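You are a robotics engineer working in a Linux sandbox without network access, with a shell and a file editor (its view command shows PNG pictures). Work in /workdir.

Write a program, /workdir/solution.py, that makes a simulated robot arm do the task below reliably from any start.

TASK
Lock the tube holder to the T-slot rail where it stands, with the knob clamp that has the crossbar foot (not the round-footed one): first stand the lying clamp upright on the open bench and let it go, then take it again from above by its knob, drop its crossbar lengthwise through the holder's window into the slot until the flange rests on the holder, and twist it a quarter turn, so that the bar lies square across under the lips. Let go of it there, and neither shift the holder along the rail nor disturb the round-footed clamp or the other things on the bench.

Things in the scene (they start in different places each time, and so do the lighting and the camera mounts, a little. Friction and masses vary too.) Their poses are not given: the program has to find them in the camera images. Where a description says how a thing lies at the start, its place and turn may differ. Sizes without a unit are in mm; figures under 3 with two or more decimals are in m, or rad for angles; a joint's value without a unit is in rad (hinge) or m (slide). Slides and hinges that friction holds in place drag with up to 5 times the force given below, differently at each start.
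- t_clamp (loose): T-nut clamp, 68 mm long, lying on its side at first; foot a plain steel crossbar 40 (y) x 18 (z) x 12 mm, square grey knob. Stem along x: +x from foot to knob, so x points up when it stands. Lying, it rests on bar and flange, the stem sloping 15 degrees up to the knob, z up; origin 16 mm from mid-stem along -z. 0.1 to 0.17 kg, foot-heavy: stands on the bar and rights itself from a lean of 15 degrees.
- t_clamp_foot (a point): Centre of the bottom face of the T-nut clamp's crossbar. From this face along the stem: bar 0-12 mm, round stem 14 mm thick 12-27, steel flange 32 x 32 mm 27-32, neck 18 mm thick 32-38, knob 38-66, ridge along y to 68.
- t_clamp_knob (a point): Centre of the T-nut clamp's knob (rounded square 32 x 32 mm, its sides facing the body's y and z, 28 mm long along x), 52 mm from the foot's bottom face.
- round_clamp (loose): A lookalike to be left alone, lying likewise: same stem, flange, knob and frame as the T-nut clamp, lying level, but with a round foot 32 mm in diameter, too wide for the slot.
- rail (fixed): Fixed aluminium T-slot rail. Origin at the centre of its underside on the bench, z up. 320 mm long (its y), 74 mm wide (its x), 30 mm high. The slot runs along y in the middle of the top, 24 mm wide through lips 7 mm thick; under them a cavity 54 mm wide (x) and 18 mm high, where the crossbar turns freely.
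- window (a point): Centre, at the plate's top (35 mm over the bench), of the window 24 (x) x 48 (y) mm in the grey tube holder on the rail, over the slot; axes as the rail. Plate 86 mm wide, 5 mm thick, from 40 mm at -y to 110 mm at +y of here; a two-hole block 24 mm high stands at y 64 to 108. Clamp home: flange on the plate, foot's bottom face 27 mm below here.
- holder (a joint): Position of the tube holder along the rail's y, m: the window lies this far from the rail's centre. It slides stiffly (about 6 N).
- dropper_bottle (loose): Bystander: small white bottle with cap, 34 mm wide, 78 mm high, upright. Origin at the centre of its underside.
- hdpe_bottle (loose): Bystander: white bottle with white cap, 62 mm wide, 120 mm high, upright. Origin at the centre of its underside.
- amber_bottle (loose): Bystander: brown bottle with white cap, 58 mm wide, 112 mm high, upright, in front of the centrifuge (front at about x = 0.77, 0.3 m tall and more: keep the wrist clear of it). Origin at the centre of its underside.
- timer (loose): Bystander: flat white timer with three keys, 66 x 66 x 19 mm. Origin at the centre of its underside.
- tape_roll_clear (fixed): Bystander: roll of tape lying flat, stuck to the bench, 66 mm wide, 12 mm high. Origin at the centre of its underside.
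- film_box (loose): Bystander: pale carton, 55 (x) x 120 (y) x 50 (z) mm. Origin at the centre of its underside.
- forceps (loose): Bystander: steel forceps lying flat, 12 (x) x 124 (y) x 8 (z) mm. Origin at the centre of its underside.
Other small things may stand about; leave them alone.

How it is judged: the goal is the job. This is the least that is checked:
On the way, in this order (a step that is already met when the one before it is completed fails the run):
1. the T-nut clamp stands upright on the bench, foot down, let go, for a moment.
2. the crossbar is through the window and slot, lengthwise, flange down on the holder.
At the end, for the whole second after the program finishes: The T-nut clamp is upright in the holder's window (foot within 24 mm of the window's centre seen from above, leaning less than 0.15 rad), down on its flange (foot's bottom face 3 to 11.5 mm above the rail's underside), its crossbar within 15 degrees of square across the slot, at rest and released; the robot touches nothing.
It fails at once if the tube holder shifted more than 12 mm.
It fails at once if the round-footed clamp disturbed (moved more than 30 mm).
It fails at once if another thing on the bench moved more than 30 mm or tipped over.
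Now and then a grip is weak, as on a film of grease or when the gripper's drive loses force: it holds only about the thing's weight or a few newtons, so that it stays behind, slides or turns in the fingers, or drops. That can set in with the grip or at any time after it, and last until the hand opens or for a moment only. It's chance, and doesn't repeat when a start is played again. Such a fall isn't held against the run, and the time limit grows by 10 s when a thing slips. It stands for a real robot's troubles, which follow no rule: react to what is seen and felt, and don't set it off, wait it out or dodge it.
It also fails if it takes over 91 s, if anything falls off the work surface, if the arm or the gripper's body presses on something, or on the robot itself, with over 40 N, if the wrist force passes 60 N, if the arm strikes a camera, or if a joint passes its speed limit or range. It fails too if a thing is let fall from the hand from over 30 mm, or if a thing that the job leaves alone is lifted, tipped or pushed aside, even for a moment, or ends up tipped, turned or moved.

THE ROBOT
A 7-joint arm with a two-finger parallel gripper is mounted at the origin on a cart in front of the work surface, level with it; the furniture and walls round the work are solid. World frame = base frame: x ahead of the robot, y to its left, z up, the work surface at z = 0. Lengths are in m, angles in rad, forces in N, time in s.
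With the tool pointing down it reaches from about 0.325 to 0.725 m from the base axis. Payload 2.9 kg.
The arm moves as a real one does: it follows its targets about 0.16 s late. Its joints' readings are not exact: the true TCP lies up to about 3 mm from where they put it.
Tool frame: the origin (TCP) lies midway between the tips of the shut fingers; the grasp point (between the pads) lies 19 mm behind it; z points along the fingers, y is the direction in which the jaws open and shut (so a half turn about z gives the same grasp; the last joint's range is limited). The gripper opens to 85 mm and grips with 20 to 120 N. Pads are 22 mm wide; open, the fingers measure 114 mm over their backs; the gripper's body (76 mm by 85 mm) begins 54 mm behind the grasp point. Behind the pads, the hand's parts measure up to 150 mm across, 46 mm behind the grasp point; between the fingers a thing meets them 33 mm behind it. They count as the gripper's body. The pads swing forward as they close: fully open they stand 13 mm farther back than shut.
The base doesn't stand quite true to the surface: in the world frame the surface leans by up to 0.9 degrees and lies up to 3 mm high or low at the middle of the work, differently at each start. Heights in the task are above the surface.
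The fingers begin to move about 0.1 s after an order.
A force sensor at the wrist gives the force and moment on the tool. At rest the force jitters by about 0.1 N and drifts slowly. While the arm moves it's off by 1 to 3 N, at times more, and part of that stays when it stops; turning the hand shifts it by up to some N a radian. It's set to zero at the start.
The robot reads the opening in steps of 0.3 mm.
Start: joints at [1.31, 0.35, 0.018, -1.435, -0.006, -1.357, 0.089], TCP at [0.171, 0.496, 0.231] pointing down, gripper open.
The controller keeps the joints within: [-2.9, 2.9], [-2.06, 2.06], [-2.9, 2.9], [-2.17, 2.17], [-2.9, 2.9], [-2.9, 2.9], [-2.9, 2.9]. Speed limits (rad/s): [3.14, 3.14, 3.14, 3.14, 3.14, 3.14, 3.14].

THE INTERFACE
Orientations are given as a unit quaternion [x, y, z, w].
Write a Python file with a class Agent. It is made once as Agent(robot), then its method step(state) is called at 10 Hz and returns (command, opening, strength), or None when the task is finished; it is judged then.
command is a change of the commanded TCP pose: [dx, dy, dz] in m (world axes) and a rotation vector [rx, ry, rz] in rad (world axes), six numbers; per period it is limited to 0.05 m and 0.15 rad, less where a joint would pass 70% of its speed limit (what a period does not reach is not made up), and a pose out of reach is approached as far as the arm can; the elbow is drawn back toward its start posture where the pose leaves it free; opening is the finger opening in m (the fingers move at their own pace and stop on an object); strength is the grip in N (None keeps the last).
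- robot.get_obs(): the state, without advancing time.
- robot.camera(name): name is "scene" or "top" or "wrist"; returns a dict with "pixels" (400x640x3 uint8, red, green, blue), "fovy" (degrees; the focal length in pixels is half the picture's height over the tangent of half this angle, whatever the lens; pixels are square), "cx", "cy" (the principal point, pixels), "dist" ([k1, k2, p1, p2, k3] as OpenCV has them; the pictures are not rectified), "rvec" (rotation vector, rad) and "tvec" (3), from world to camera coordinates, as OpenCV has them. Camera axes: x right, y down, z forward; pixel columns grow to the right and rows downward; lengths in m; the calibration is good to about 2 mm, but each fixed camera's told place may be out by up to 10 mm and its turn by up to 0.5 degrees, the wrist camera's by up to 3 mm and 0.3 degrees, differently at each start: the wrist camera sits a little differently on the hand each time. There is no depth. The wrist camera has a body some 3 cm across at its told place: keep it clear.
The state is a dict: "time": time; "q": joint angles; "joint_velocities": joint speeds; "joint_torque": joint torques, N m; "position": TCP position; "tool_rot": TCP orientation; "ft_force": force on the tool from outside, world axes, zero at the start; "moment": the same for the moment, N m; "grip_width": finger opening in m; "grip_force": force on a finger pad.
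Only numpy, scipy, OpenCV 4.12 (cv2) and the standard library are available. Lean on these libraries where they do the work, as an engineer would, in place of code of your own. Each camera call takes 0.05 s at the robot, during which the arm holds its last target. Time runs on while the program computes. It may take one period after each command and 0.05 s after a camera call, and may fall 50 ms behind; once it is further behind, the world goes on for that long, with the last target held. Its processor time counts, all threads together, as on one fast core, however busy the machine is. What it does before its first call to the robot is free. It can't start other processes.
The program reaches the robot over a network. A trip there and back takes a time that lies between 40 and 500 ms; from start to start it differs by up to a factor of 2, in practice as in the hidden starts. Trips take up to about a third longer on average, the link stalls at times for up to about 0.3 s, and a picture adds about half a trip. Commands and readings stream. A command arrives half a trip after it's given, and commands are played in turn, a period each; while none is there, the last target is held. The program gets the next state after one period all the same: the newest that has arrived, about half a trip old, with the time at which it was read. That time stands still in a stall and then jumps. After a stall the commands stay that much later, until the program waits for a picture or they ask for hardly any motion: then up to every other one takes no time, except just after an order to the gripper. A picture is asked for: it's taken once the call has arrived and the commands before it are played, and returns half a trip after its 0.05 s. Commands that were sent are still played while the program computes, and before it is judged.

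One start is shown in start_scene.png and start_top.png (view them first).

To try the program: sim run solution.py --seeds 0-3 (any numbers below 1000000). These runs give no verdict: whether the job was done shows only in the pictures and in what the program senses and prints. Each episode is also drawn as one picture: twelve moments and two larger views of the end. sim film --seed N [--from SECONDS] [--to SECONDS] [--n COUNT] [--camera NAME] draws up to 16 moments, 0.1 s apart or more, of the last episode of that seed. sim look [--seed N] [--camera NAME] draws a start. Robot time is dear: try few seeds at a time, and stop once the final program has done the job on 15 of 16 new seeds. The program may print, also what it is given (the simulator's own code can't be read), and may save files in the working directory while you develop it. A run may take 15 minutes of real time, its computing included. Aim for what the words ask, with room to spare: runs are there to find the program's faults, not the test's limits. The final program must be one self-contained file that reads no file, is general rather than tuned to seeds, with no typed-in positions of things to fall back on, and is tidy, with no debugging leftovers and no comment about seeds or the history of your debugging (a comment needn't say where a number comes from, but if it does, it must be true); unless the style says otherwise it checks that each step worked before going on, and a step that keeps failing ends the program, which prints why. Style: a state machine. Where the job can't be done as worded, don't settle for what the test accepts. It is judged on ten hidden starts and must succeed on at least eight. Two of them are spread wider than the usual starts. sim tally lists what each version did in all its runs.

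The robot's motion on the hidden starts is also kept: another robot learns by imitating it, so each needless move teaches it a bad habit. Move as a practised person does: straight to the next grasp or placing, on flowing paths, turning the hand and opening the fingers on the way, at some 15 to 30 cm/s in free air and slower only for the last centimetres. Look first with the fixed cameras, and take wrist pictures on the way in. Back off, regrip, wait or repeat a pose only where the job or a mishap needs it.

View /workdir/start_scene.png

View /workdir/start_top.png

```bash
cd /workdir; ls -la; sim --help; sim run --help; sim look --help; sim film --help; nproc; python3 -V
```

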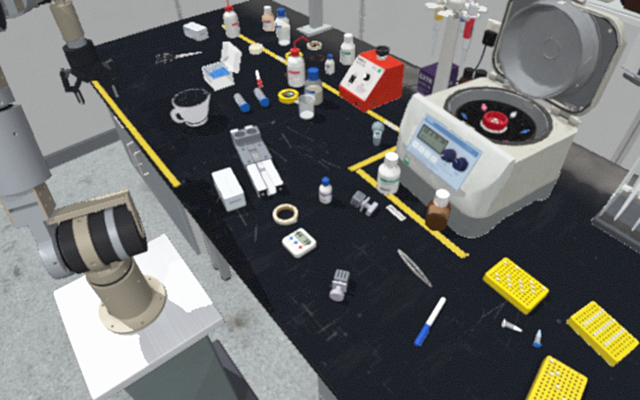

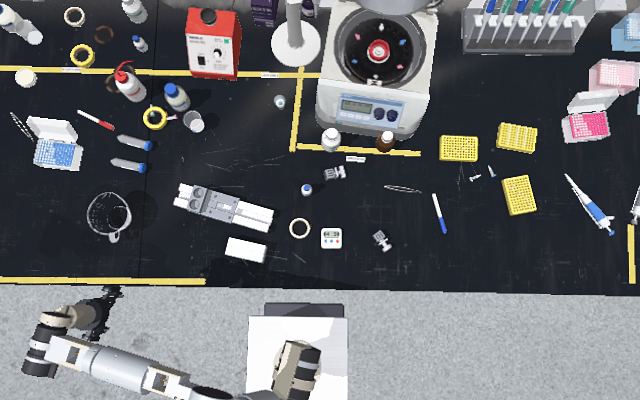

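```text
total 836
drwxr-xr-x  3 agent agent   4096 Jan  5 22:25 .
drwxr-xr-x 23 root  root    4096 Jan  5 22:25 ..
drwxr-xr-x  2 agent agent   4096 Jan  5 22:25 pics
-rw-r--r--  1 agent agent 458000 Jan  1  1970 start_scene.png
-rw-r--r--  1 agent agent 383648 Jan  1  1970 start_top.png
usage: sim [-h] {run,look,film,tally} ...

positional arguments:
  {run,look,film,tally}

options:
  -h, --help            show this help message and exit
usage: sim run [-h] [--seeds SEEDS] [--film] program

positional arguments:
  program

options:
  -h, --help     show this help message and exit
  --seeds SEEDS
  --film
usage: sim look [-h] [--seed SEED] [--camera CAMERA]

options:
  -h, --help       show this help message and exit
  --seed SEED
  --camera CAMERA
usage: sim film [-h] [--seed SEED] [--from START] [--to STOP] [--n N]
                [--camera CAMERA]

options:
  -h, --help       show this help message and exit
  --seed SEED
  --from START
  --to STOP
  --n N
  --camera CAMERA
4
Python 3.13.15
```

```bash
cd /workdir; for s in 0 1 2 3; do sim look --seed $s --camera top; done; sim look --seed 0 --camera wrist; sim look --seed 1; ls pics; sim tally; python3 -c "import cv2,scipy,numpy;print(cv2.__version__,scipy.__version__,numpy.__version__)"; pip list 2>/dev/null
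```

```text
picture: /workdir/pics/look_1.png
picture: /workdir/pics/look_2.png
picture: /workdir/pics/look_3.png
picture: /workdir/pics/look_4.png
picture: /workdir/pics/look_5.png
picture: /workdir/pics/look_6.png
look_1.png
look_2.png
look_3.png
look_4.png
look_5.png
look_6.png
no runs yet
4.12.0 1.16.1 2.3.5
```

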